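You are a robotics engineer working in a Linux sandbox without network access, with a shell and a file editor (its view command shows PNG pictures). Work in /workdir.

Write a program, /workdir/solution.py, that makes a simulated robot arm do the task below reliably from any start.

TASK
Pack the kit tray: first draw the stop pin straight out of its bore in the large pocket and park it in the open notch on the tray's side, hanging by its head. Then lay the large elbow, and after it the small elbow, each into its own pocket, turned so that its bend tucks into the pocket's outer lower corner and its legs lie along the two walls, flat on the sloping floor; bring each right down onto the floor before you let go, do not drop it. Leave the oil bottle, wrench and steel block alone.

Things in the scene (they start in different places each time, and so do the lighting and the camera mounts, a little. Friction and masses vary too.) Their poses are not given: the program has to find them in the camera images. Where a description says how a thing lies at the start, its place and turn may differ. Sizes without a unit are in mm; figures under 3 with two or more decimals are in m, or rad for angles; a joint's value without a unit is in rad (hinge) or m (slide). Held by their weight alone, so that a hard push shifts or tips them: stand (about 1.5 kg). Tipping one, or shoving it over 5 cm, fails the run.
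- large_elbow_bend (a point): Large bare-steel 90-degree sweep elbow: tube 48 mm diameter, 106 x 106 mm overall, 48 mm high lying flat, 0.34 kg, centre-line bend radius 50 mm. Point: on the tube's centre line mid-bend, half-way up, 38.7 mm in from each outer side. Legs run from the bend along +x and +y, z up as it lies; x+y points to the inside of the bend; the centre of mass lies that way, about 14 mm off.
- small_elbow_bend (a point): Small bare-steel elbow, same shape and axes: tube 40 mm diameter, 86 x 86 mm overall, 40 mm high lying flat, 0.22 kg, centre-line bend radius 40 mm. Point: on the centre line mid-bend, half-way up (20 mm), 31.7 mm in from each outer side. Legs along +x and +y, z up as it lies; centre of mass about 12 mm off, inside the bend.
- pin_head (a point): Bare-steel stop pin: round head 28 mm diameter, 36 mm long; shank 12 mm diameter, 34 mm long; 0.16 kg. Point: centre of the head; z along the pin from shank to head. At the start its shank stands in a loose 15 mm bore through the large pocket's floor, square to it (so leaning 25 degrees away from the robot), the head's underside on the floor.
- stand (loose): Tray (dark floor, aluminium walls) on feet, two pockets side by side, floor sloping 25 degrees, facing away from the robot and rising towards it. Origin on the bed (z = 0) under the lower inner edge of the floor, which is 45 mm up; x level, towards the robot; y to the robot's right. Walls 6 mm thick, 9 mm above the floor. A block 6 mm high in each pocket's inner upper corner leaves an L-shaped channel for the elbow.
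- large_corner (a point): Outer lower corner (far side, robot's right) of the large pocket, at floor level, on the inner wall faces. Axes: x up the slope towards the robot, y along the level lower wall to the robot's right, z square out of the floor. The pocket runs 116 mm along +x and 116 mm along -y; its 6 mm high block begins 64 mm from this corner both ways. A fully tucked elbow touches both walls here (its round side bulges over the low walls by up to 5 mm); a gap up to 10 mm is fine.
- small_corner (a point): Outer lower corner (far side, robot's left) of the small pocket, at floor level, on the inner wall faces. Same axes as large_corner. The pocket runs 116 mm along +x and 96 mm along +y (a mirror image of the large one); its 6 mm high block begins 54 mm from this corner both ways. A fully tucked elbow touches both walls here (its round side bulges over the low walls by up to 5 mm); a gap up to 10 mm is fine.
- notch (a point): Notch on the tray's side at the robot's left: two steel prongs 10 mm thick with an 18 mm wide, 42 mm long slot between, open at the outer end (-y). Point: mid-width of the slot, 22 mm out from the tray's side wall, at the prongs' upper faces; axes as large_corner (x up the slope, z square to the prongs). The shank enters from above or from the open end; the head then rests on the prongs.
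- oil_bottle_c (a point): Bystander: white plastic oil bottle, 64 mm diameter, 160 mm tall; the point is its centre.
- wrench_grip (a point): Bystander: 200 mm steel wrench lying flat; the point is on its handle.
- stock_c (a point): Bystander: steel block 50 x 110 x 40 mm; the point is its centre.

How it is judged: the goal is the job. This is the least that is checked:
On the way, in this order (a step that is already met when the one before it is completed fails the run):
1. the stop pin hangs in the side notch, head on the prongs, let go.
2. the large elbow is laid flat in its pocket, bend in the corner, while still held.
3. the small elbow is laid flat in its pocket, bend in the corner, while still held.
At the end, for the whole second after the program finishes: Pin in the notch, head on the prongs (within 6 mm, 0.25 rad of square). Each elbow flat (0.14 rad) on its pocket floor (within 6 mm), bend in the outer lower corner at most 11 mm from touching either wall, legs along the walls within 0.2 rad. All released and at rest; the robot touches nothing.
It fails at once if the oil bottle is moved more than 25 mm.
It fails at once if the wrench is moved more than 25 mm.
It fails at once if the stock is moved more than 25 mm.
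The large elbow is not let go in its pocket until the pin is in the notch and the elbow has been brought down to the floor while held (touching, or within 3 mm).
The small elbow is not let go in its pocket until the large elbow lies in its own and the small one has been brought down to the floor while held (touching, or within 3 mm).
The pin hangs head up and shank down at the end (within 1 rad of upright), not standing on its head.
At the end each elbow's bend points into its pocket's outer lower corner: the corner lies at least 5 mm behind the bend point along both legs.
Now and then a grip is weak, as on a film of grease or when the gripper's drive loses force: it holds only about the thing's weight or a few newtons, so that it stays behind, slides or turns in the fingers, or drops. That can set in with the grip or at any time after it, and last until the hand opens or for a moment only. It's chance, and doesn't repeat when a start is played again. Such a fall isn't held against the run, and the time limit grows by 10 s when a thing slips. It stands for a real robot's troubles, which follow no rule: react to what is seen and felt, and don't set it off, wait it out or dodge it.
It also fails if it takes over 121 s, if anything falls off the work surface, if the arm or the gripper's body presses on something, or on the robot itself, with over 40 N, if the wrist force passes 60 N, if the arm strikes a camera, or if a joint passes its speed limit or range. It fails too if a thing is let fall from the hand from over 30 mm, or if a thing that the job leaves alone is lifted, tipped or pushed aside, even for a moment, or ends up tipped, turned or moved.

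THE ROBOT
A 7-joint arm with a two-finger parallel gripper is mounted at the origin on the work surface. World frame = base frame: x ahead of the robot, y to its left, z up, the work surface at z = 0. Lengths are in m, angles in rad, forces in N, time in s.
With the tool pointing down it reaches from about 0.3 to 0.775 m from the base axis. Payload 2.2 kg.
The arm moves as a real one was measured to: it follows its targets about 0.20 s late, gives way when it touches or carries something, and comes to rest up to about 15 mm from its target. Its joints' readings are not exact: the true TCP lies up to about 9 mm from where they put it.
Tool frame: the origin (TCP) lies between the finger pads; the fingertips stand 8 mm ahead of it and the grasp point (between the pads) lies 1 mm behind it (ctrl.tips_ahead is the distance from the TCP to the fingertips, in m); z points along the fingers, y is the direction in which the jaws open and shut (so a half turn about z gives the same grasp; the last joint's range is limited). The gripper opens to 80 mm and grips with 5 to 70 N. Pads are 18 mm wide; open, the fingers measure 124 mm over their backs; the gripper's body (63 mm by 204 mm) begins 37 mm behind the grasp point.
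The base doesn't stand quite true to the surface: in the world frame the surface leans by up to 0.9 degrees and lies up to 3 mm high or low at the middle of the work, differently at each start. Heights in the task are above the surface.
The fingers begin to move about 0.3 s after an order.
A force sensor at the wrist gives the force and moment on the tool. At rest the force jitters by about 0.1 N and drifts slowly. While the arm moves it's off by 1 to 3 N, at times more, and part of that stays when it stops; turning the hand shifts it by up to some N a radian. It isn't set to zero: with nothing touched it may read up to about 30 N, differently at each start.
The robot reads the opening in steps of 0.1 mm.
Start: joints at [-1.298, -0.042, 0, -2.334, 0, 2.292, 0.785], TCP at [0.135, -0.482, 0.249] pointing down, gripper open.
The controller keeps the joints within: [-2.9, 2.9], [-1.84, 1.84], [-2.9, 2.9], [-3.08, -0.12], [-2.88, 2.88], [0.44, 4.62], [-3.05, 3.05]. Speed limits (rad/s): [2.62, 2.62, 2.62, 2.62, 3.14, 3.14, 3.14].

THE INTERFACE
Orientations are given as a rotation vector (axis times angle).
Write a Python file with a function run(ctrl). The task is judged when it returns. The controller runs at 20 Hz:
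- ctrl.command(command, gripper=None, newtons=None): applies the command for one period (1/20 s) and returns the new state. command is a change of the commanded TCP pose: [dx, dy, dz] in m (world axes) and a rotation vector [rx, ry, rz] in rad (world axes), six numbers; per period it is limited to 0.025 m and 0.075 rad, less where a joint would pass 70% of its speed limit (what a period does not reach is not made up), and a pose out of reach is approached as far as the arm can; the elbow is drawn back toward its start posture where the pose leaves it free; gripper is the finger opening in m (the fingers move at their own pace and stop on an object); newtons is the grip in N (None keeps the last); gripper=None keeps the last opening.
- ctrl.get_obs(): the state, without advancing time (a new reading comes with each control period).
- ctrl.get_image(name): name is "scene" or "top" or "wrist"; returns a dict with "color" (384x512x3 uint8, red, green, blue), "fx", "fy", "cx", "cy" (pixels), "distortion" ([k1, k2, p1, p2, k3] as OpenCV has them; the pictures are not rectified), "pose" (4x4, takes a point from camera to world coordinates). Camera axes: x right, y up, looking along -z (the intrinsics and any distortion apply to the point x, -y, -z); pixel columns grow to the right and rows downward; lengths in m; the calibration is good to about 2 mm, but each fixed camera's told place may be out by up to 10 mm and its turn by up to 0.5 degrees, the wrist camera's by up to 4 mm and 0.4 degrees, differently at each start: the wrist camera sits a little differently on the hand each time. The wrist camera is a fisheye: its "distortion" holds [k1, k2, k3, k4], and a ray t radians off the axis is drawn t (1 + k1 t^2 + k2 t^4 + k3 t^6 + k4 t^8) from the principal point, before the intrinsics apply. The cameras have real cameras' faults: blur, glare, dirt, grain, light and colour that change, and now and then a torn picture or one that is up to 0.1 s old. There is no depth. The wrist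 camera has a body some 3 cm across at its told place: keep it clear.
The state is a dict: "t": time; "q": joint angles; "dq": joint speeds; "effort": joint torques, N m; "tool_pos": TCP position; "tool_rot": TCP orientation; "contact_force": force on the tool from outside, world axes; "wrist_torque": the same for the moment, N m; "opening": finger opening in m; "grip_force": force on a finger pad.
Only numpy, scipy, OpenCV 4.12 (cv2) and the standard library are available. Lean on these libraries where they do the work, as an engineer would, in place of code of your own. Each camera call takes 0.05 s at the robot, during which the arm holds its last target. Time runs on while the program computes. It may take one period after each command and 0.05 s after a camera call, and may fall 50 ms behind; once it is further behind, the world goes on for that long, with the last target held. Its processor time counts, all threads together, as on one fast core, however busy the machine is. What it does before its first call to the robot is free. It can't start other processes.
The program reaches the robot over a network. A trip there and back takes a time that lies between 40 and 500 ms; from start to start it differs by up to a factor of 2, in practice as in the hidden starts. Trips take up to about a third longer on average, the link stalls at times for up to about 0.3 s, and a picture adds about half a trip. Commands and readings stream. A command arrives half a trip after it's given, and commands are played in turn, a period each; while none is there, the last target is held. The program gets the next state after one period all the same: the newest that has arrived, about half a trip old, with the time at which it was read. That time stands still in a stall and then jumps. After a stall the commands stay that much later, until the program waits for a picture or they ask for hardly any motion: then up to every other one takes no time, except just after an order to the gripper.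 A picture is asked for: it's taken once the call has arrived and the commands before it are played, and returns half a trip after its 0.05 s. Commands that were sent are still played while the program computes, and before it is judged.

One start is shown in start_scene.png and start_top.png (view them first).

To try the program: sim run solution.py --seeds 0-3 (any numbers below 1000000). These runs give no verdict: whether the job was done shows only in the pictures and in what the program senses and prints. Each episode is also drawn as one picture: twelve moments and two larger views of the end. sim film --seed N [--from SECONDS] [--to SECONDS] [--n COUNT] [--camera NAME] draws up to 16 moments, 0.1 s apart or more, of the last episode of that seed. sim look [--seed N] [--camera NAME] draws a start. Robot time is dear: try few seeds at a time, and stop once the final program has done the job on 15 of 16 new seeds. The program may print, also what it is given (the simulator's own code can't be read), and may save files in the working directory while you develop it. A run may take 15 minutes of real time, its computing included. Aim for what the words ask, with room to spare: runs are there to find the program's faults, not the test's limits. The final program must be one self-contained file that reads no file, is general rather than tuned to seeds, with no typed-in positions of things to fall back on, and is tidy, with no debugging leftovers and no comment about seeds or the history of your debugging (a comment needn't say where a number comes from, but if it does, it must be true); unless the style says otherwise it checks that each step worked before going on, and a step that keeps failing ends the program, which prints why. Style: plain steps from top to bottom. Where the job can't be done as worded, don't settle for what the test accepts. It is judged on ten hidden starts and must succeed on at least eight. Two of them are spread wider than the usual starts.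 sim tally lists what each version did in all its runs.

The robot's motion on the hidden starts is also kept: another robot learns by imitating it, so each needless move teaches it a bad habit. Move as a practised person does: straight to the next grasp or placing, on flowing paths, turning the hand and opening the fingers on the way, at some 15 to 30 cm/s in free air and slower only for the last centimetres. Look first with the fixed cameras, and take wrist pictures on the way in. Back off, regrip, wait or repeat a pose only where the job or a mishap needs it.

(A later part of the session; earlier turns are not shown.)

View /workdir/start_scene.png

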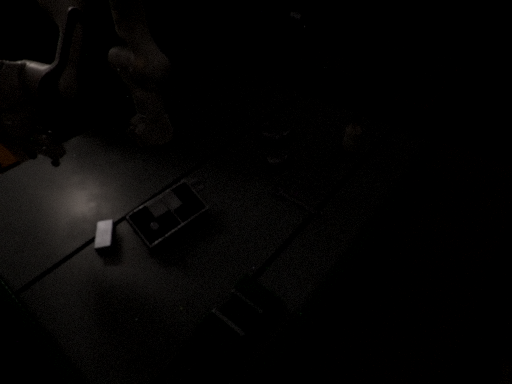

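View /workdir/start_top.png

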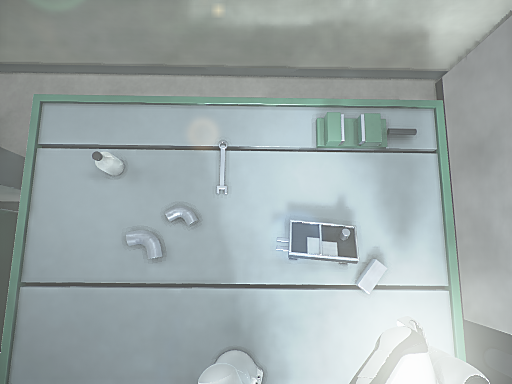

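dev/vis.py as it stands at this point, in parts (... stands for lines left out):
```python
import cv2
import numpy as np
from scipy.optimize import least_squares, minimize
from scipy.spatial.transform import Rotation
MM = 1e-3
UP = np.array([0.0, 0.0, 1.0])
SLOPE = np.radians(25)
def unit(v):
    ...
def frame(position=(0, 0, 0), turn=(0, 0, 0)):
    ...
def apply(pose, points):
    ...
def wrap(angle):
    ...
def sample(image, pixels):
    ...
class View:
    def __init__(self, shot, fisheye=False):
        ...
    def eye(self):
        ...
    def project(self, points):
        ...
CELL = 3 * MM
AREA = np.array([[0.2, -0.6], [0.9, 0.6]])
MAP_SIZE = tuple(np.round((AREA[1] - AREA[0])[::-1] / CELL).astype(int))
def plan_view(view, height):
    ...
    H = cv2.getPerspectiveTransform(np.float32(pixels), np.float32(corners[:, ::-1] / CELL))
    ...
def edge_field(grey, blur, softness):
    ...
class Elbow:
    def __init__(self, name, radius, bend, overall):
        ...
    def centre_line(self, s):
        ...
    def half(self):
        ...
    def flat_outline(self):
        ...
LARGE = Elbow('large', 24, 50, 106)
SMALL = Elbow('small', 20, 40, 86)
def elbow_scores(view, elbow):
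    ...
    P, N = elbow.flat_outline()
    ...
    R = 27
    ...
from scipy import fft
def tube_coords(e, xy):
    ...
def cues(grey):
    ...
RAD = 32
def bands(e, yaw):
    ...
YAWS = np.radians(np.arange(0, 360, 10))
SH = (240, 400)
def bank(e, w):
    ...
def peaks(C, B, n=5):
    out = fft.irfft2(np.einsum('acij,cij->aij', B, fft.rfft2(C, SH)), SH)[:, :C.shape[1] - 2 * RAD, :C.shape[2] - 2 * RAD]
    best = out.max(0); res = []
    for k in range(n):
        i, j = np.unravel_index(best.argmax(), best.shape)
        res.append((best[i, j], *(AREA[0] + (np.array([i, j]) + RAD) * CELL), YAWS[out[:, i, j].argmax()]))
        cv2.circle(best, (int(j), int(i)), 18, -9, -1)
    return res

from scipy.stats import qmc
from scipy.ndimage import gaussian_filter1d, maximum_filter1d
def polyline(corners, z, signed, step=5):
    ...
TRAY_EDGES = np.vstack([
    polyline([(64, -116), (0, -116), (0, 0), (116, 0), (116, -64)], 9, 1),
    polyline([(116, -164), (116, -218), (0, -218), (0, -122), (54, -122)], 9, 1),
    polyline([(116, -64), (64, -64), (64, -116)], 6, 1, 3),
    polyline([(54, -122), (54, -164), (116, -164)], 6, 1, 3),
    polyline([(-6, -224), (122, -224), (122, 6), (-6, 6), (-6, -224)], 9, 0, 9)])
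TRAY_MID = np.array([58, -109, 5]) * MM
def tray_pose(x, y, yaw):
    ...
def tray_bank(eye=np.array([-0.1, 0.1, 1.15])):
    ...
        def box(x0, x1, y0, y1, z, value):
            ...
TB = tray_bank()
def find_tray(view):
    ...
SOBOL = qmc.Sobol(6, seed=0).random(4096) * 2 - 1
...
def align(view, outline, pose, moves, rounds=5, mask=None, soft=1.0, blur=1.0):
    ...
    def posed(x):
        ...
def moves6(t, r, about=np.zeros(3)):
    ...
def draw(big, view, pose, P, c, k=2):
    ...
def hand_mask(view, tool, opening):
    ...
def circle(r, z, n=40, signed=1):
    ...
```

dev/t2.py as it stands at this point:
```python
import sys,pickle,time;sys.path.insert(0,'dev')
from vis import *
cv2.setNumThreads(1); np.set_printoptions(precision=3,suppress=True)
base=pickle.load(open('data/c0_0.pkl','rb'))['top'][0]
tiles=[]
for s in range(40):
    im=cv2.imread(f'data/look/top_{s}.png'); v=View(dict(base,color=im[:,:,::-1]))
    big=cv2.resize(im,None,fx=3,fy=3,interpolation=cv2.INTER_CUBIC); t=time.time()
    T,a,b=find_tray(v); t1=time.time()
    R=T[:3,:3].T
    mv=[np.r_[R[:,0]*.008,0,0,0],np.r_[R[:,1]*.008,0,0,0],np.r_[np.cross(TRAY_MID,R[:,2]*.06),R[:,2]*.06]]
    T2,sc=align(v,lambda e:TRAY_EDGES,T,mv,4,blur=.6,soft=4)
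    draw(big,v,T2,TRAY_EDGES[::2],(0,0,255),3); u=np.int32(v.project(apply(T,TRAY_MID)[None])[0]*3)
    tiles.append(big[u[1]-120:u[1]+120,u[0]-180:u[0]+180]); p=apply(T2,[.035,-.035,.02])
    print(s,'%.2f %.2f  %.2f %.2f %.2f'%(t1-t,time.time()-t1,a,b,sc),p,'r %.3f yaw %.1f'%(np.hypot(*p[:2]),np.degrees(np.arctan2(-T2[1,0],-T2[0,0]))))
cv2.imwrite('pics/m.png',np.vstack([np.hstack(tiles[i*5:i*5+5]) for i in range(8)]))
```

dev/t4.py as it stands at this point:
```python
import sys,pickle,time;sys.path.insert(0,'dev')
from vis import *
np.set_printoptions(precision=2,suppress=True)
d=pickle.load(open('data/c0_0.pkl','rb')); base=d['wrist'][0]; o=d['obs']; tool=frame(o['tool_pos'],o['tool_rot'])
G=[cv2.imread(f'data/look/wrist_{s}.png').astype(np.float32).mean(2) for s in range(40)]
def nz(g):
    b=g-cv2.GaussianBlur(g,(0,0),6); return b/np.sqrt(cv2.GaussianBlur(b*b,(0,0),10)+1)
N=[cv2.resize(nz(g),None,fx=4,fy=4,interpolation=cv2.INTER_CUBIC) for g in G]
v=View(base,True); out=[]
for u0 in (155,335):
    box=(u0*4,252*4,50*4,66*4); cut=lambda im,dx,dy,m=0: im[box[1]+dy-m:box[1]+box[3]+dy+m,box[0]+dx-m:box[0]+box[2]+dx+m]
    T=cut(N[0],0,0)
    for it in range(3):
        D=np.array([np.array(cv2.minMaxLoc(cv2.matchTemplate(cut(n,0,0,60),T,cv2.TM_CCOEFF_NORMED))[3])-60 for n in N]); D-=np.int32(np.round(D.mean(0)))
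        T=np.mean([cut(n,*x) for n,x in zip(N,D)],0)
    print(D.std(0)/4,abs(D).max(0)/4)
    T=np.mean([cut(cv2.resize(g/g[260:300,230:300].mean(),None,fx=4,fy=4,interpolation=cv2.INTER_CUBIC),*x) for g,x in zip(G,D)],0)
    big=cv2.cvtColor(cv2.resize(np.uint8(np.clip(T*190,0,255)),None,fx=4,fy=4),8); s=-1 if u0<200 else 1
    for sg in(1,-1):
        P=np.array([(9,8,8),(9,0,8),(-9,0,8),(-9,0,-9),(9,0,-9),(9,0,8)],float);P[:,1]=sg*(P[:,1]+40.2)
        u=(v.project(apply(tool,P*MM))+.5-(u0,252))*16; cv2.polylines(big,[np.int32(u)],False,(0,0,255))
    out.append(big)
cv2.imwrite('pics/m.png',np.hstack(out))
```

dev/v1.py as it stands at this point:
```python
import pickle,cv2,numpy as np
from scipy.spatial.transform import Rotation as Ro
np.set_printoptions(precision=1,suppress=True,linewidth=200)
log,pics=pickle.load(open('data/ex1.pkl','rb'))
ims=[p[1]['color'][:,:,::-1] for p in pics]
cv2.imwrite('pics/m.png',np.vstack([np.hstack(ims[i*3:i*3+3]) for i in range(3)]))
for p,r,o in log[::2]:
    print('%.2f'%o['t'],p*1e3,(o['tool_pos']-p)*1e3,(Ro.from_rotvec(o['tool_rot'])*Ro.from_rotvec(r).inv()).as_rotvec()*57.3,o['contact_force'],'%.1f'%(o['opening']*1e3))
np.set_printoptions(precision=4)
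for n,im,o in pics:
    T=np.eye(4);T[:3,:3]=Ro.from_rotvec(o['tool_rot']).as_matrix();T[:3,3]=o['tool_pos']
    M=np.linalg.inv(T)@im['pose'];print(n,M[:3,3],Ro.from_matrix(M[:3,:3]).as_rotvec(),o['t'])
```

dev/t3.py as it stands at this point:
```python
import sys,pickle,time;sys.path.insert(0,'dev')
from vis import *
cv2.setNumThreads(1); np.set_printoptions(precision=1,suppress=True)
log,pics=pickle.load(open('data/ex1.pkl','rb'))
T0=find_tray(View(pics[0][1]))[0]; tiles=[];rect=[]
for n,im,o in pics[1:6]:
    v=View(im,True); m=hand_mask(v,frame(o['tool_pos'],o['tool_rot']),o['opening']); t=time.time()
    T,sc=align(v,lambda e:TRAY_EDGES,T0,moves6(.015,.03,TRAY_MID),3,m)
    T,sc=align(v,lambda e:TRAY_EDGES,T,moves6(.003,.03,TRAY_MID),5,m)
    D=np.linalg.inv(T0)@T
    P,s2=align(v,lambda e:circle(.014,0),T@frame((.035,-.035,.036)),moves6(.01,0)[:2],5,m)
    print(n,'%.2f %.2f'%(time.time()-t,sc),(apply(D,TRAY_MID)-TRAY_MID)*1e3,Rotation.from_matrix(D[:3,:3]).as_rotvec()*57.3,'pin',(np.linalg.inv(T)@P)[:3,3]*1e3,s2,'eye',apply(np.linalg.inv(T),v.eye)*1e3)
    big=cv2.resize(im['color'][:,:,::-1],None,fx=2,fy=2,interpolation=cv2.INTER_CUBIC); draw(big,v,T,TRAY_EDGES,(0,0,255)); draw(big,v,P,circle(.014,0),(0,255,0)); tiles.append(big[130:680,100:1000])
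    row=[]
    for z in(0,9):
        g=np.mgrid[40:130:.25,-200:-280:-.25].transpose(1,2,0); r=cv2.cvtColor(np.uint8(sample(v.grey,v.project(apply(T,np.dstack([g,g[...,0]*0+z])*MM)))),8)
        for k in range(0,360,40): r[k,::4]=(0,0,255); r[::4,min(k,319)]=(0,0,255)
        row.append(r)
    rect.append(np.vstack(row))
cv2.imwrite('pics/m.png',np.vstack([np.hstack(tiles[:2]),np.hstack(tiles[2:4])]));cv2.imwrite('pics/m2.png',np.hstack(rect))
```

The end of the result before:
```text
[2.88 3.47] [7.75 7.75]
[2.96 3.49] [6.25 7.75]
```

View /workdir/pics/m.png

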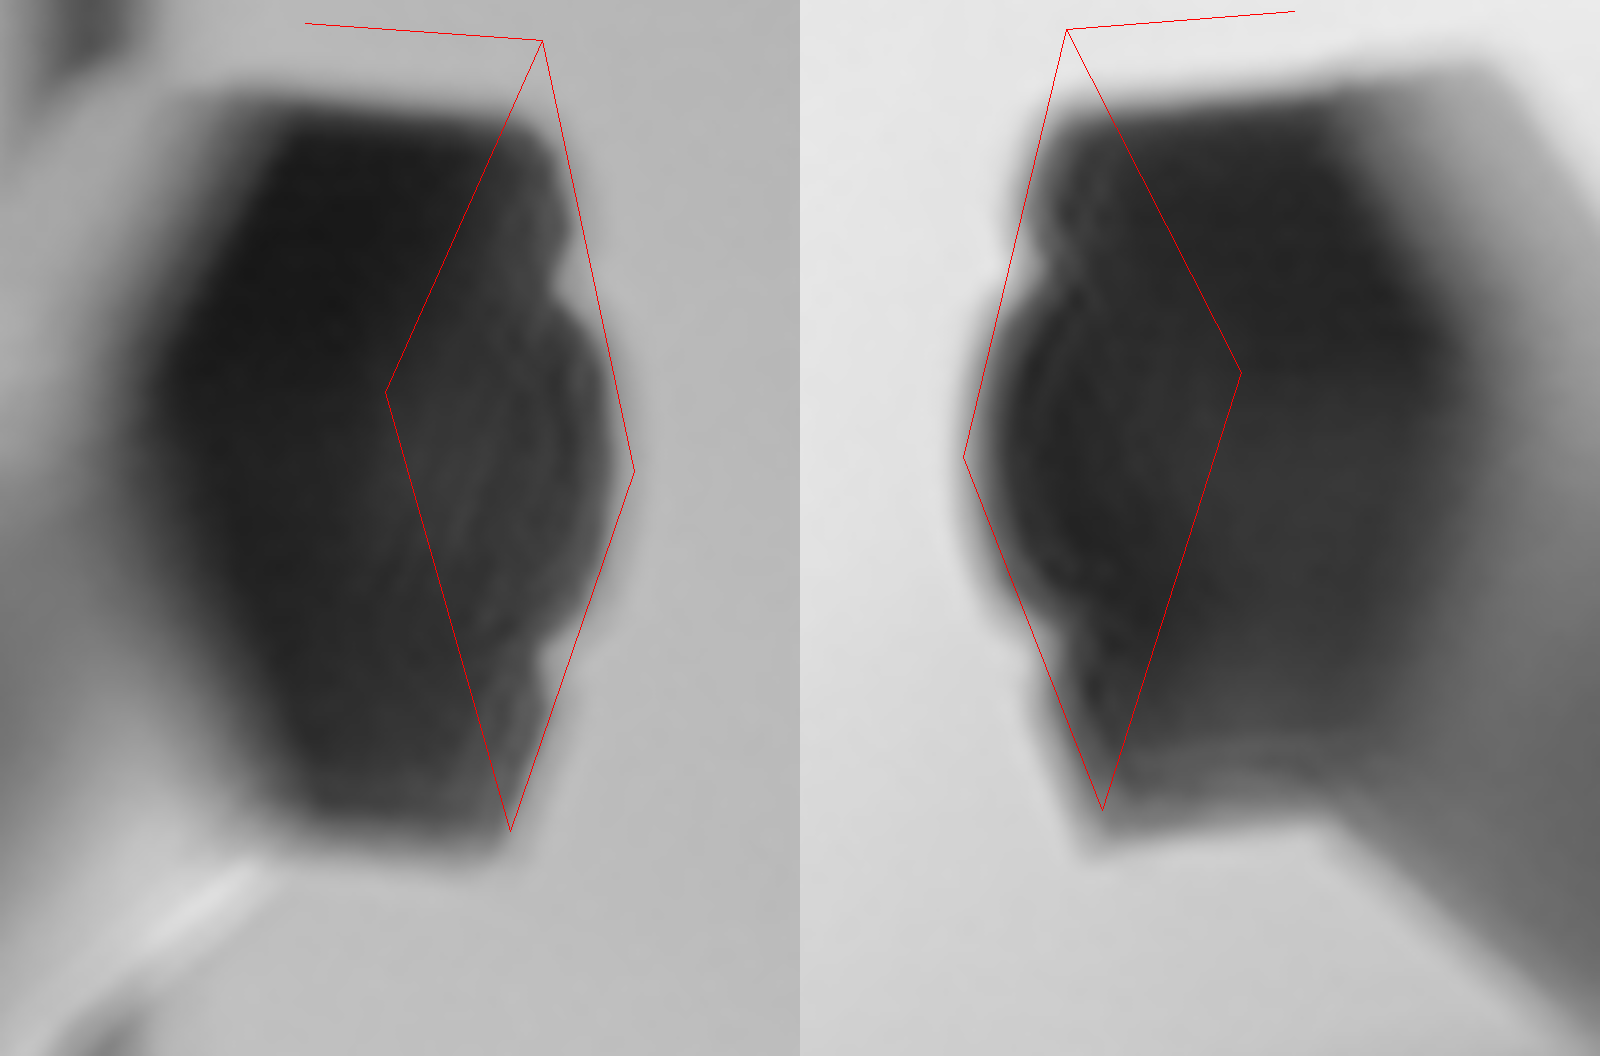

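```bash
cd /workdir; cat > dev/p1_vision.py <<'E'
"""Pack the kit tray: park the stop pin in the notch, then lay both elbows in their pockets.

The top camera finds everything roughly; the wrist camera, calibrated on the fingertips,
measures each thing again on the way in and checks it on the way out. The steps are at the
bottom of the file. Poses are 4x4 matrices; lengths are in m unless multiplied by MM.
"""
from collections import deque
from itertools import product

import cv2
import numpy as np
from scipy import fft
from scipy.interpolate import BSpline
from scipy.ndimage import gaussian_filter1d
from scipy.spatial.distance import cdist
from scipy.spatial.transform import Rotation
from scipy.stats import qmc

MM = 1e-3
DEG = np.pi / 180
X, Y, Z = np.eye(3)


class Failure(Exception):
    """A step cannot be done; the message says why."""


# ---------------------------------------------------------------- geometry

def unit(v):
    return v / np.linalg.norm(v, axis=-1, keepdims=True)


def wrap(angle):
    return (angle + np.pi) % (2 * np.pi) - np.pi


def frame(position=(0, 0, 0), turn=(0, 0, 0)):
    """Pose from a position and a rotation vector."""
    pose = np.eye(4)
    pose[:3, :3] = cv2.Rodrigues(np.array(turn, float))[0]
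    pose[:3, 3] = position
    return pose


def apply(pose, points):
    return np.asarray(points) @ pose[:3, :3].T + pose[:3, 3]


def shifted(pose, offset):
    return frame(offset) @ pose


def turn_of(pose):
    return Rotation.from_matrix(pose[:3, :3]).as_rotvec()


inv = np.linalg.inv
POINT_DOWN = frame(turn=np.pi * X)


# ---------------------------------------------------------------- shapes
# An outline has one row per edge point: position, tangent, and a sign that is 1 where the
# left of the tangent is the brighter side, -1 where it is the darker, 0 where it may be either.

def polyline(corners_mm, sign, step_mm):
    rows = []
    corners = np.array(corners_mm, float)
    for a, b in zip(corners[:-1], corners[1:]):
        count = max(2, int(np.linalg.norm(b - a) / step_mm))
        rows += [[*(a + (k + 0.5) / count * (b - a)) * MM, *unit(b - a), sign] for k in range(count)]
    return np.array(rows)


def level_line(corners_mm, z_mm, sign, step_mm):
    return polyline([(x, y, z_mm) for x, y in corners_mm], sign, step_mm)


def tube_sides(centres, tangents, radius, eye):
    """Outline of the two sides of a round tube as seen from the eye."""
    sight = eye - centres
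    sight -= tangents * np.sum(sight * tangents, axis=1, keepdims=True)
    sine = np.minimum(radius / np.linalg.norm(sight, axis=1, keepdims=True), 1)
    towards, sideways = unit(sight) * sine, np.cross(tangents, unit(sight)) * np.sqrt(1 - sine ** 2)
    return np.vstack([np.c_[centres + radius * (towards + side * sideways), tangents, np.zeros(len(centres))]
                      for side in (1, -1)])


def tube_end(centre, outward, radius, eye, count=28):
    """Outline of the visible part of the rim at a tube's end."""
    a = unit(np.cross(outward, [0.3, 0.5, 0.8]))
    angles = np.linspace(0, 2 * np.pi, count, endpoint=False)[:, None]
    spokes = np.cos(angles) * a + np.sin(angles) * np.cross(outward, a)
    rim = np.c_[centre + radius * spokes, np.cross(outward, spokes), np.zeros(count)]
    return rim if (eye - centre) @ outward > 0 else rim[spokes @ (eye - centre) > radius]


# The tray's frame is that of large_corner.
SLOPE = 25 * DEG
TRAY_MIDDLE = np.array([58, -109, 5]) * MM
BORE = np.array([38, -39, 0]) * MM
NOTCH = np.array([85, -246, 0]) * MM
TRAY_OUTLINE = np.vstack([
    level_line([(64, -116), (0, -116), (0, 0), (116, 0), (116, -64)], 9, 1, 5),
    level_line([(116, -164), (116, -218), (0, -218), (0, -122), (54, -122)], 9, 1, 5),
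    level_line([(116, -64), (64, -64), (64, -116)], 6, 1, 3),
    level_line([(54, -122), (54, -164), (116, -164)], 6, 1, 3),
    level_line([(-6, -224), (122, -224), (122, 6), (-6, 6), (-6, -224)], 9, 0, 9)])

# Solids are rows of spheres: centre and radius.
TRAY_SOLID = np.array([(x, y, -1, 10) for x in np.linspace(4, 112, 8) for y in np.linspace(-214, -4, 14)]
                      + [(x, y, -8, 9) for x in (68, 102) for y in (-232, -245, -258)]) * MM
BOTTLE_SOLID = np.array([(0, 0, z, 33) for z in (30, 50, 70, 90, 105)] + [(0, 0, 148, 19)]) * MM


def placed(solid, pose):
    return np.c_[apply(pose, solid[:, :3]), solid[:, 3]]


class Pin:
    """The stop pin; its frame is at the middle of the head's underside."""
    name = "stop pin"
    radius, head, shank = 14 * MM, 36 * MM, 34 * MM
    solid = np.array([(0, 0, z, 16) for z in (9, 18, 27)] + [(0, 0, z, 7) for z in (-8, -18, -28)]) * MM

    def outline(self, eye):
        axis = np.linspace(2 * MM, self.head - 2 * MM, 10)[:, None] * Z
        return np.vstack([tube_sides(axis, np.tile(Z, (10, 1)), self.radius, eye),
                          tube_end(self.head * Z, Z, self.radius, eye, 48)])


class Elbow:
    """A sweep elbow; its frame is that of its bend point."""

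    def __init__(self, name, diameter, bend, overall, corner, legs_turn):
        self.name, self.radius, self.bend = name, diameter / 2 * MM, bend * MM
        self.half_length = np.pi / 4 * self.bend + (overall - bend) * MM - self.radius
        self.centre = (X + Y) * self.bend / np.sqrt(2)
        self.corner = frame(np.array(corner) * MM, legs_turn * Z)
        wall_contact = np.sqrt(self.radius ** 2 - (self.radius - 9 * MM) ** 2)
        self.tucked = wall_contact + self.bend - self.centre[0]  # bend point to either wall, touching
        inner = self.half_length - 0.7 * self.radius
        self.solid = np.c_[self.centre_line(np.linspace(-inner, inner, 11))[0], np.full(11, self.radius)]

    def centre_line(self, lengths):
        """Points, tangents and outward directions at distances along the tube from the bend point."""
        arc = np.clip(lengths / self.bend, -np.pi / 4, np.pi / 4)
        outward = np.c_[np.cos(arc + 1.25 * np.pi), np.sin(arc + 1.25 * np.pi), 0 * arc]
        along = np.cross(Z, outward)
        return self.centre + self.bend * outward + (lengths - arc * self.bend)[:, None] * along, along, outward

    def outline(self, eye):
        points, along, _ = self.centre_line(np.linspace(-self.half_length, self.half_length, 44))
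        return np.vstack([tube_sides(points, along, self.radius, eye),
                          tube_end(points[0], -along[0], self.radius, eye, 48),
                          tube_end(points[-1], along[-1], self.radius, eye, 48)])

    def seat(self, gap):
        """Pose in the tray's frame, lying in its corner with this gap to both walls."""
        return self.corner @ frame((self.tucked + gap) * (X + Y) + self.radius * Z)


PIN = Pin()
LARGE = Elbow("large elbow", 48, 50, 106, (0, 0, 0), -np.pi / 2)
SMALL = Elbow("small elbow", 40, 40, 86, (0, -218, 0), 0)


def pad_outline(opening):
    """Outline of the two dark finger pads in the tool frame, as the wrist camera sees them."""
    pad = np.array([(8.1, 7, 6.6), (8.1, 0.5, 6.6), (-8.6, 0.5, 6.6), (-8.6, 0.5, -10.4), (-8.6, 7, -10.4)])
    return np.vstack([polyline((pad + Y * opening / 2 / MM) * (1, side, 1), side, 0.8) for side in (1, -1)])


def hand_boxes(opening):
    """Fingertips, fingers, body and camera as boxes in the tool frame: lower and upper corners."""
    gap = opening / 2 / MM
    fingers = [((-9, gap, -10), (9, gap + 13, 8)), ((-12, gap + 3, -40), (12, gap + 24, -10))]
    mirrored = [((low[0], -high[1], low[2]), (high[0], -low[1], high[2])) for low, high in fingers]
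    body = [((-32, -102, -130), (32, 102, -38)), ((30, -22, -115), (95, 22, -66))]
    return np.array(fingers + mirrored + body) * MM


# ---------------------------------------------------------------- pictures

def sample(image, pixels):
    """Interpolated image values at an (a, b, 2) array of pixel positions."""
    return cv2.remap(image, np.float32(pixels), None, cv2.INTER_LINEAR, borderMode=cv2.BORDER_REPLICATE)


class View:
    """A grey picture with its camera model (OpenCV axes) and a mask of the pixels to ignore."""

    def __init__(self, shot, fisheye):
        self.grey = cv2.transform(np.float32(shot["color"]), np.full((1, 3), 1 / 3))
        self.hidden = np.zeros(self.grey.shape, np.uint8)
        self.pose = np.array(shot["pose"]) @ POINT_DOWN
        self.matrix = np.array([[shot["fx"], 0, shot["cx"]], [0, shot["fy"], shot["cy"]], [0, 0, 1]])
        self.distortion = np.array(shot["distortion"], float)
        self.fisheye = fisheye

    def project(self, points):
        local = apply(inv(self.pose), points).reshape(1, -1, 3)
        local[..., 2] = np.maximum(local[..., 2], MM)
        if self.fisheye:
            pixels = cv2.fisheye.distortPoints(local[..., :2] / local[..., 2:], self.matrix, self.distortion)
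        else:
            pixels = cv2.projectPoints(local, np.zeros(3), np.zeros(3), self.matrix, self.distortion)[0]
        return pixels.reshape(np.shape(points)[:-1] + (2,))

    def hide_hand(self, tool, opening):
        self.tool = tool
        boxes = hand_boxes(opening)
        for low, high in boxes[:4]:
            corners = np.array(list(product(*zip(low - 2 * MM, high + 2 * MM))))
            cv2.fillConvexPoly(self.hidden, cv2.convexHull(np.int32(self.project(apply(tool, corners)))), 1)
        body_edge = np.linspace((26, -102, -34), (26, 102, -34), 15) * MM
        pixels = self.project(apply(tool, body_edge))
        pixels = pixels[pixels[:, 0].argsort()]
        rows, columns = self.grey.shape
        cv2.fillPoly(self.hidden, [np.int32(np.vstack([pixels, (columns, rows), (0, rows)]))], 1)

    def hide_solid(self, solid):
        ranges = np.linalg.norm(solid[:, :3] - self.pose[:3, 3], axis=1)
        for pixel, size in zip(self.project(solid[:, :3]), 1.3 * self.matrix[0, 0] * solid[:, 3] / ranges):
            cv2.circle(self.hidden, np.int32(pixel), int(size), 1, -1)


# ---------------------------------------------------------------- fitting an outline to a picture

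TRIALS = qmc.Sobol(6, seed=0).random(4096) * 2 - 1


def slides(*vectors):
    return [np.r_[vector, 0, 0, 0] for vector in vectors]


def turns(about, *vectors):
    return [np.r_[np.cross(about, vector), vector] for vector in vectors]


def fit(view, outline, guess, freedoms, searches=2):
    """Move an outline onto the picture's edges; returns the pose and the share of it that lies on one.

    outline(eye) gives the edge points in the thing's frame. Each freedom is the largest slide or
    turn expected from the guess, in that frame. A search over all of them is followed by least squares.
    """
    smooth = cv2.GaussianBlur(view.grey, (0, 0), 1.0)
    freedoms, count = np.array(freedoms), len(freedoms)

    def posed(amounts):
        motion = amounts @ freedoms
        return guess @ frame(motion[:3], motion[3:])

    def linearised(amounts):
        """Visible edge points in the picture, and how each freedom moves them along their normals."""
        pose = posed(amounts)
        edges = outline(apply(inv(pose), view.pose[:3, 3]))
        points = edges[:, :3]
        pixels = view.project([apply(pose, points), apply(pose, points + MM * edges[:, 3:6])]
                              + [apply(posed(amounts + step), points) for step in 0.02 * np.eye(count)])
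        seen = np.all((pixels[0] > 4) & (pixels[0] < np.array(smooth.shape[::-1]) - 4), axis=1)
        seen &= sample(view.hidden, pixels[:1])[0] == 0
        pixels = pixels[:, seen]
        normals = unit(pixels[1] - pixels[0] + 1e-9)[:, ::-1] * (1, -1)
        return pixels[0], normals, edges[seen, 6:], np.sum((pixels[2:] - pixels[0]) * normals, axis=2) / 0.02

    def strengths(pixels, normals, signs, reach):
        """Edge strength along each normal, in half pixels, relative to its neighbourhood."""
        offsets = np.arange(-2 * reach, 2 * reach + 1) / 2
        line = pixels[:, None] + offsets[:, None] * normals[:, None]
        tangents = normals[:, None, ::-1] * (1, -1)
        grey = sum(sample(smooth, line + k * tangents) for k in (-2, 0, 2)) / 3
        slope = 2 * gaussian_filter1d(grey, 1.0, order=1)
        signed = np.where(signs != 0, slope * signs, np.abs(slope))
        return offsets, signed / np.sqrt(gaussian_filter1d(slope ** 2, 8) + 0.6 ** 2)

    amounts, bloom = np.zeros(count), 0.0
    for search in range(searches):
        pixels, normals, signs, rates = linearised(amounts)
        if len(pixels) < 15:
            return guess, 0.0
        trials = TRIALS[:, :count] * 0.35 ** search
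        shifts = np.float32(trials @ rates)
        reach = int(np.abs(shifts).max()) + 2
        strength = gaussian_filter1d(strengths(pixels, normals, signs, reach)[1], 1 + 0.3 * shifts.std())
        scores = np.float32(strength)[np.arange(len(pixels)), np.int32(2 * (shifts + reach) + 0.5)].mean(axis=1)
        amounts = amounts + trials[scores.argmax()]

    for window in (3.0, 2.5, 2.0, 1.5, 1.5):
        pixels, normals, signs, rates = linearised(amounts)
        if len(pixels) < 15:
            return guess, 0.0
        offsets, strength = strengths(pixels, normals, signs, 12)
        expected = bloom * signs  # bright areas look a little larger than they are
        peak = np.zeros(strength.shape, bool)
        peak[:, 1:-1] = (strength[:, 1:-1] > strength[:, :-2]) & (strength[:, 1:-1] >= strength[:, 2:])
        merit = peak * np.clip(strength, 0, 1.5) * np.exp(-0.5 * ((offsets - expected) / window) ** 2)
        weights = np.sqrt(merit.max(axis=1))
        misses = offsets[merit.argmax(axis=1)]
        design = np.vstack([np.c_[rates.T, signs] * weights[:, None], 2.5 * np.eye(count + 1)])
        solution = np.linalg.lstsq(design, np.r_[misses * weights, -2.5 * amounts, 0], rcond=None)[0]
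        amounts, bloom = amounts + solution[:count], solution[count]
    return posed(amounts), float(np.minimum(merit.max(axis=1), 1).mean())


# ---------------------------------------------------------------- searching a map of the table

CELL = 3 * MM
MAP_ORIGIN = np.array([0.2, -0.6])
MAP_SHAPE = (240, 400)
MAP_POINTS = MAP_ORIGIN + CELL * np.indices(MAP_SHAPE).transpose(1, 2, 0)


def table_map(view, height):
    """The picture redrawn on the level plane at this height: rows along x, columns along y."""
    coarse = cv2.resize(MAP_POINTS, None, fx=0.125, fy=0.125, interpolation=cv2.INTER_AREA)
    pixels = view.project(np.dstack([coarse, np.full(coarse.shape[:2], height)]))
    return cv2.remap(view.grey, cv2.resize(np.float32(pixels), MAP_SHAPE[::-1]), None, cv2.INTER_CUBIC,
                     borderMode=cv2.BORDER_REPLICATE)


def contrast(grey, fine, wide, faint):
    """Brightness against the surroundings, scaled by the local contrast."""
    band = cv2.GaussianBlur(grey, (0, 0), fine) - cv2.GaussianBlur(grey, (0, 0), wide)
    return band / np.sqrt(cv2.GaussianBlur(band ** 2, (0, 0), wide + 1) + faint ** 2)


def tube_cues(grey):
    """Edge direction (as a doubled angle), edge strength and contrast."""
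    smooth = cv2.GaussianBlur(grey, (0, 0), 0.7)
    gx, gy = cv2.Sobel(smooth, -1, 0, 1, scale=1 / 8), cv2.Sobel(smooth, -1, 1, 0, scale=1 / 8)
    power = gx ** 2 + gy ** 2
    scale = power + 3 * np.median(power[::4, ::4]) + 6
    return np.array([(gx ** 2 - gy ** 2) / scale, 2 * gx * gy / scale, power / scale, contrast(grey, 1, 6, 5)])


class Finder:
    """Correlates a map's cues with a thing's template at each of a set of headings."""

    def __init__(self, template, headings, size):
        self.headings, self.size = headings, size
        grid = CELL * (np.indices((2 * size + 1,) * 2).transpose(1, 2, 0) - size)
        self.spectra = np.array([fft.rfft2(np.float32(template(grid @ frame(turn=yaw * Z)[:2, :2], yaw)), MAP_SHAPE).conj()
                                 for yaw in headings])

    def find(self, cues, allowed=True, count=1):
        """The best separate matches, each as score, place and heading."""
        scores = fft.irfft2(np.einsum("acij,cij->aij", self.spectra, fft.rfft2(cues)), MAP_SHAPE)
        best = np.full(MAP_SHAPE, -np.inf)
        best[self.size:-self.size, self.size:-self.size] = scores.max(axis=0)[:-2 * self.size, :-2 * self.size]
        best = np.where(allowed, best, -np.inf)
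        matches = []
        for _ in range(count):
            i, j = np.unravel_index(best.argmax(), MAP_SHAPE)
            matches.append((best[i, j], MAP_POINTS[i, j], self.headings[scores[:, i - self.size, j - self.size].argmax()]))
            best[near(MAP_POINTS[i, j], 55 * MM)] = -np.inf
        return matches


def near(place, distance):
    return (MAP_POINTS[..., 0] - place[0]) ** 2 + (MAP_POINTS[..., 1] - place[1]) ** 2 < distance ** 2


def between(values, low, high):
    """1 between the limits (mm), fading out over one map cell."""
    return np.clip((values - low * MM) / CELL + 0.5, 0, 1) * np.clip((high * MM - values) / CELL + 0.5, 0, 1)


def mean_over(region):
    return region / region.sum()


def elbow_template(elbow):
    """A tube's edges and shading run along it and stop at its ends; its crest is brighter than its rims."""
    def template(points, yaw):
        spoke = points - elbow.centre[:2]
        distance = np.linalg.norm(spoke, axis=-1)
        angle = wrap(np.arctan2(spoke[..., 1], spoke[..., 0]) - 1.25 * np.pi)
        arc = np.clip(angle, -np.pi / 4, np.pi / 4)
        past_end = np.abs(arc * elbow.bend + distance * np.sin(angle - arc)) - elbow.half_length
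        past_side = np.abs(distance * np.cos(angle - arc) - elbow.bend) - elbow.radius

        def region(ends, sides):
            return mean_over(between(past_end, *ends) * between(past_side, *sides))

        crest, beyond = region((-99, -4), (-99, -9)), region((4, 16), (-99, -2))
        lengthwise = 0.6 * crest + region((-99, -2), (-3, 3)) - 0.6 * region((-3, 3), (-99, -2)) - 0.3 * beyond
        bright = 0.2 * crest - 0.3 * region((-99, 0), (-2, 7)) + 0.15 * (region((-12, -3), (-99, -7)) - beyond)
        surroundings = mean_over(between(np.maximum(past_end, past_side), 12, 24))
        across = 2 * (arc + 1.25 * np.pi + yaw)
        return [lengthwise * np.cos(across), lengthwise * np.sin(across), -0.6 * surroundings, bright]
    return template


def tray_template(points, yaw):
    """Dark L-shaped channels between bright walls and blocks."""
    x, y = TRAY_MIDDLE[0] - points[..., 0] / 0.87, TRAY_MIDDLE[1] - points[..., 1]  # foreshortened by the slope
    blocks = between(x, 64, 116) * between(y, -116, -64) + between(x, 54, 116) * between(y, -164, -122)
    dark = between(x, 2, 114) * (between(y, -114, -2) + between(y, -216, -124)) * (1 - blocks)
    return [mean_over(between(x, -6, 122) * between(y, -224, 6) * (1 - dark)) - mean_over(dark)]


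TRAY_FINDER = Finder(tray_template, np.arange(-48, 49, 4) * DEG, 46)
ELBOW_FINDERS = {elbow: Finder(elbow_template(elbow), np.arange(0, 360, 10) * DEG, 32) for elbow in (LARGE, SMALL)}


def find_tray(view):
    score, place, yaw = TRAY_FINDER.find([contrast(table_map(view, 74 * MM), 0.5, 8, 10)])[0]
    tray = frame(turn=(np.pi + yaw) * Z) @ frame(turn=-SLOPE * Y)
    tray[:3, 3] = *(place - apply(tray, TRAY_MIDDLE)[:2]), 45 * MM
    level = tray[:3, :3]  # its rows are the world's axes in the tray's frame
    freedoms = slides(*8 * MM * level[:2]) + turns(TRAY_MIDDLE, 4 * DEG * level[2])
    return fit(view, lambda eye: TRAY_OUTLINE, tray, freedoms, searches=1)[0], score


def find_bottle(view):
    """The bottle is a dark cap on a bright shoulder; each is looked for at its own height."""
    def disc(height, radius):
        grey = table_map(view, height)
        grey = (grey - cv2.GaussianBlur(grey, (0, 0), 12)) / (cv2.GaussianBlur(grey, (0, 0), 12) + 20)
        return cv2.GaussianBlur(grey, (0, 0), 0.5 * radius / CELL)

    score = np.minimum(-disc(155 * MM, 12 * MM), 1.5 * disc(60 * MM, 25 * MM) + 0.1)
    return score


def find_elbows(view, elbows, allowed):
    """Poses of the given elbows on the table, and the weakest score among them."""
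    cues = tube_cues(table_map(view, 22 * MM))
    options = product(*(ELBOW_FINDERS[elbow].find(cues, allowed, 4) for elbow in elbows))
    apart = [matches for matches in options
             if len(matches) == 1 or np.linalg.norm(matches[0][1] - matches[1][1]) > 50 * MM]
    best = max(apart, key=lambda matches: sum(match[0] for match in matches))
    poses = {elbow: frame((*place, elbow.radius), yaw * Z) for elbow, (_, place, yaw) in zip(elbows, best)}
    return poses, min(match[0] for match in best)
E
cat > dev/t5.py <<'E'
import sys,pickle,time;sys.path.insert(0,'dev')
from p1_vision import *
cv2.setNumThreads(1); np.set_printoptions(precision=2,suppress=True,linewidth=200)
d=pickle.load(open('data/c0_0.pkl','rb')); base=d['wrist'][0]; o=d['obs']; tool=frame(o['tool_pos'],o['tool_rot']); R=[]
for s in range(40):
    v=View(dict(base,color=cv2.imread(f'data/look/wrist_{s}.png')),True); t=time.time()
    P,q=fit(v,lambda e,p=pad_outline(.0804):p,tool,slides(*5*MM*np.eye(3))); R.append((inv(tool)@P)[:3,3]*1e3); print(s,R[-1],'%.2f'%q,end=' | ')
print('\n',np.mean(R,0),np.std(R,0),time.time()-t)
log,pics=pickle.load(open('data/ex1.pkl','rb'))
def draw(big, view, pose, out, c, k=2):
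    P=out(apply(inv(pose),view.pose[:3,3]))
    for u in view.project(apply(pose, P[:, :3])): cv2.circle(big, tuple(np.int32(((u + .5) * k - .5) * 4)), 4, c, -1, shift=2)
top=View(pics[0][1],False); T0,sc=find_tray(top); E,_=find_elbows(top,[LARGE,SMALL],True); tiles=[];rect=[]
for n,im,o in pics[1:8]:
    v=View(im,True); tool=frame(o['tool_pos'],o['tool_rot']); v.hide_hand(tool,o['opening']); t=time.time()
    big=im['color'][:,:,::-1].copy(); big[...,0][v.hidden>0]=0; big=cv2.resize(big,None,fx=2,fy=2,interpolation=cv2.INTER_CUBIC)
    if n<'f':
        T,sc=fit(v,lambda e:TRAY_OUTLINE,T0,slides(*16*MM*np.eye(3))+turns(TRAY_MIDDLE,*2*DEG*np.eye(3)),3); D=inv(T0)@T
        P,s2=fit(v,PIN.outline,T@frame(BORE),slides(4*MM*X,4*MM*Y),1)
        print(n,'%.2f %.2f'%(time.time()-t,sc),(apply(D,TRAY_MIDDLE)-TRAY_MIDDLE)*1e3,turn_of(D)*57.3,'pin',(inv(T)@P)[:3,3]*1e3,s2)
        draw(big,v,T,lambda e:TRAY_OUTLINE,(0,0,255));draw(big,v,P,PIN.outline,(0,255,0))
        row=[]
        for z in(0,):
            g=np.mgrid[40:130:.125,-215:-275:-.25].transpose(1,2,0); r=cv2.cvtColor(np.uint8(sample(v.grey,v.project(apply(T,np.dstack([g,g[...,0]*0+z])*MM)))),8)
            for k in range(0,720,40): r[k,::4]=(0,0,255); r[::4,min(k,239)]=(0,0,255)
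            rect.append(r)
    else:
        e,s1=find_elbows(v,[SMALL],near(E[SMALL][:2,3],.03)); e=e[SMALL]
        P,s2=fit(v,SMALL.outline,e,slides(8*MM*X,8*MM*Y,12*MM*Z)+turns(0*X,8*DEG*Z))
        print(n,time.time()-t,E[SMALL][:3,3]*1e3,e[:3,3]*1e3,P[:3,3]*1e3,turn_of(P)*57.3,s1,s2); draw(big,v,P,SMALL.outline,(0,255,0))
    if n in 'bdfg':tiles.append(big[130:700,100:1000])
cv2.imwrite('pics/m.png',np.vstack([np.hstack(tiles[:2]),np.hstack(tiles[2:4])]));cv2.imwrite('pics/m2.png',np.hstack(rect))
E
python3 dev/t5.py
```

View /workdir/pics/m.png

View /workdir/pics/m2.png

```text
0 [-5.08 -7.96 -2.96] 0.34 | 1 [ -1.75   7.45 -10.88] 0.39 | 2 [  0.41  -6.5  -10.52] 0.18 | 3 [-0.07  4.04 -6.17] 0.23 | 4 [-5.66  6.14  6.75] 0.23 | 5 [-5.68  6.85 -1.19] 0.48 | 6 [-0.25 -5.09  4.52] 0.42 | 7 [-8.55  7.39 -4.91] 0.24 | 8 [-3.8   3.6  -4.13] 0.16 | 9 [-0.44 -6.22 -6.03] 0.16 | 10 [-10.41   5.64  -2.28] 0.32 | 11 [ 5.78 -8.3  -0.34] 0.46 | 12 [1.91 6.44 6.51] 0.32 | 13 [-8.94 -3.45 -6.78] 0.39 | 14 [-1.17 -7.27 -8.63] 0.21 | 15 [-4.35  4.38 -3.73] 0.31 | 16 [2.92 3.79 3.71] 0.30 | 17 [5.34 4.28 3.37] 0.09 | 18 [3.08 4.56 2.69] 0.18 | 19 [-6.93  3.25 -5.43] 0.29 | 20 [-2.59  4.62 -4.08] 0.15 | 21 [-3.97  5.67 -0.47] 0.09 | 22 [-7.67  6.46 -4.41] 0.29 | 23 [-5.83  5.43 -3.17] 0.12 | 24 [-4.06  4.93 -1.95] 0.28 | 25 [-3.69  5.03 -2.18] 0.37 | 26 [-0.24 -4.14  6.09] 0.31 | 27 [-3.68 -6.89 -7.05] 0.42 | 28 [-4.31  5.86 -3.82] 0.24 | 29 [-5.74  4.78 -4.46] 0.40 | 30 [0.86 4.99 6.73] 0.36 | 31 [ 0.22 -7.06 -8.46] 0.30 | 32 [-9.39  7.18 -6.67] 0.33 | 33 [-2.48  6.46 -3.84] 0.21 | 34 [ 6.14  7.43 -2.51] 0.30 | 35 [ 3.26 -5.89  4.5 ] 0.46 | 36 [ 0.83 -5.45 -3.5 ] 0.28 | 37 [-0.7   9.16 -8.66] 0.41 | 38 [0.83 6.42 6.22] 0.34 | 39 [-4.04 -8.49 -5.68] 0.30 | 
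 [-2.25  1.74 -2.35] [4.16 5.8  4.95] 0.021641016006469727
a 0.10 0.91 [-0.81 11.73  5.23] [ 0.63  0.47 -0.82] pin [ 37.64 -39.26  -0.  ] 0.8683357268222103
b 0.06 0.91 [-0.04 10.77  5.09] [ 0.59  0.74 -0.79] pin [ 37.34 -39.29   0.  ] 0.9182195427496127
c 0.07 0.88 [ 0.67 10.53  6.89] [ 0.77  1.   -0.42] pin [ 37.24 -40.09  -0.  ] 0.9081743879613574
d 0.07 0.86 [2.06 8.99 7.97] [0.36 1.49 0.16] pin [ 36.95 -41.77   0.  ] 0.8169853479660112
e 0.07 0.86 [2.58 7.64 8.15] [ 0.73  0.79 -0.19] pin [ 37.73 -39.88  -0.  ] 0.9374563099428893
f 0.1338038444519043 [626. 168.  20.] [614. 150.  20.] [614.44 150.79  32.88] [  0.     0.   132.37] 1.3380945920944214 0.6450412507139673
g 0.10089945793151855 [626. 168.  20.] [620. 156.  20.] [623.53 159.58  28.59] [  0.   0. 134.] 0.7766864895820618 0.8755300038327407
```

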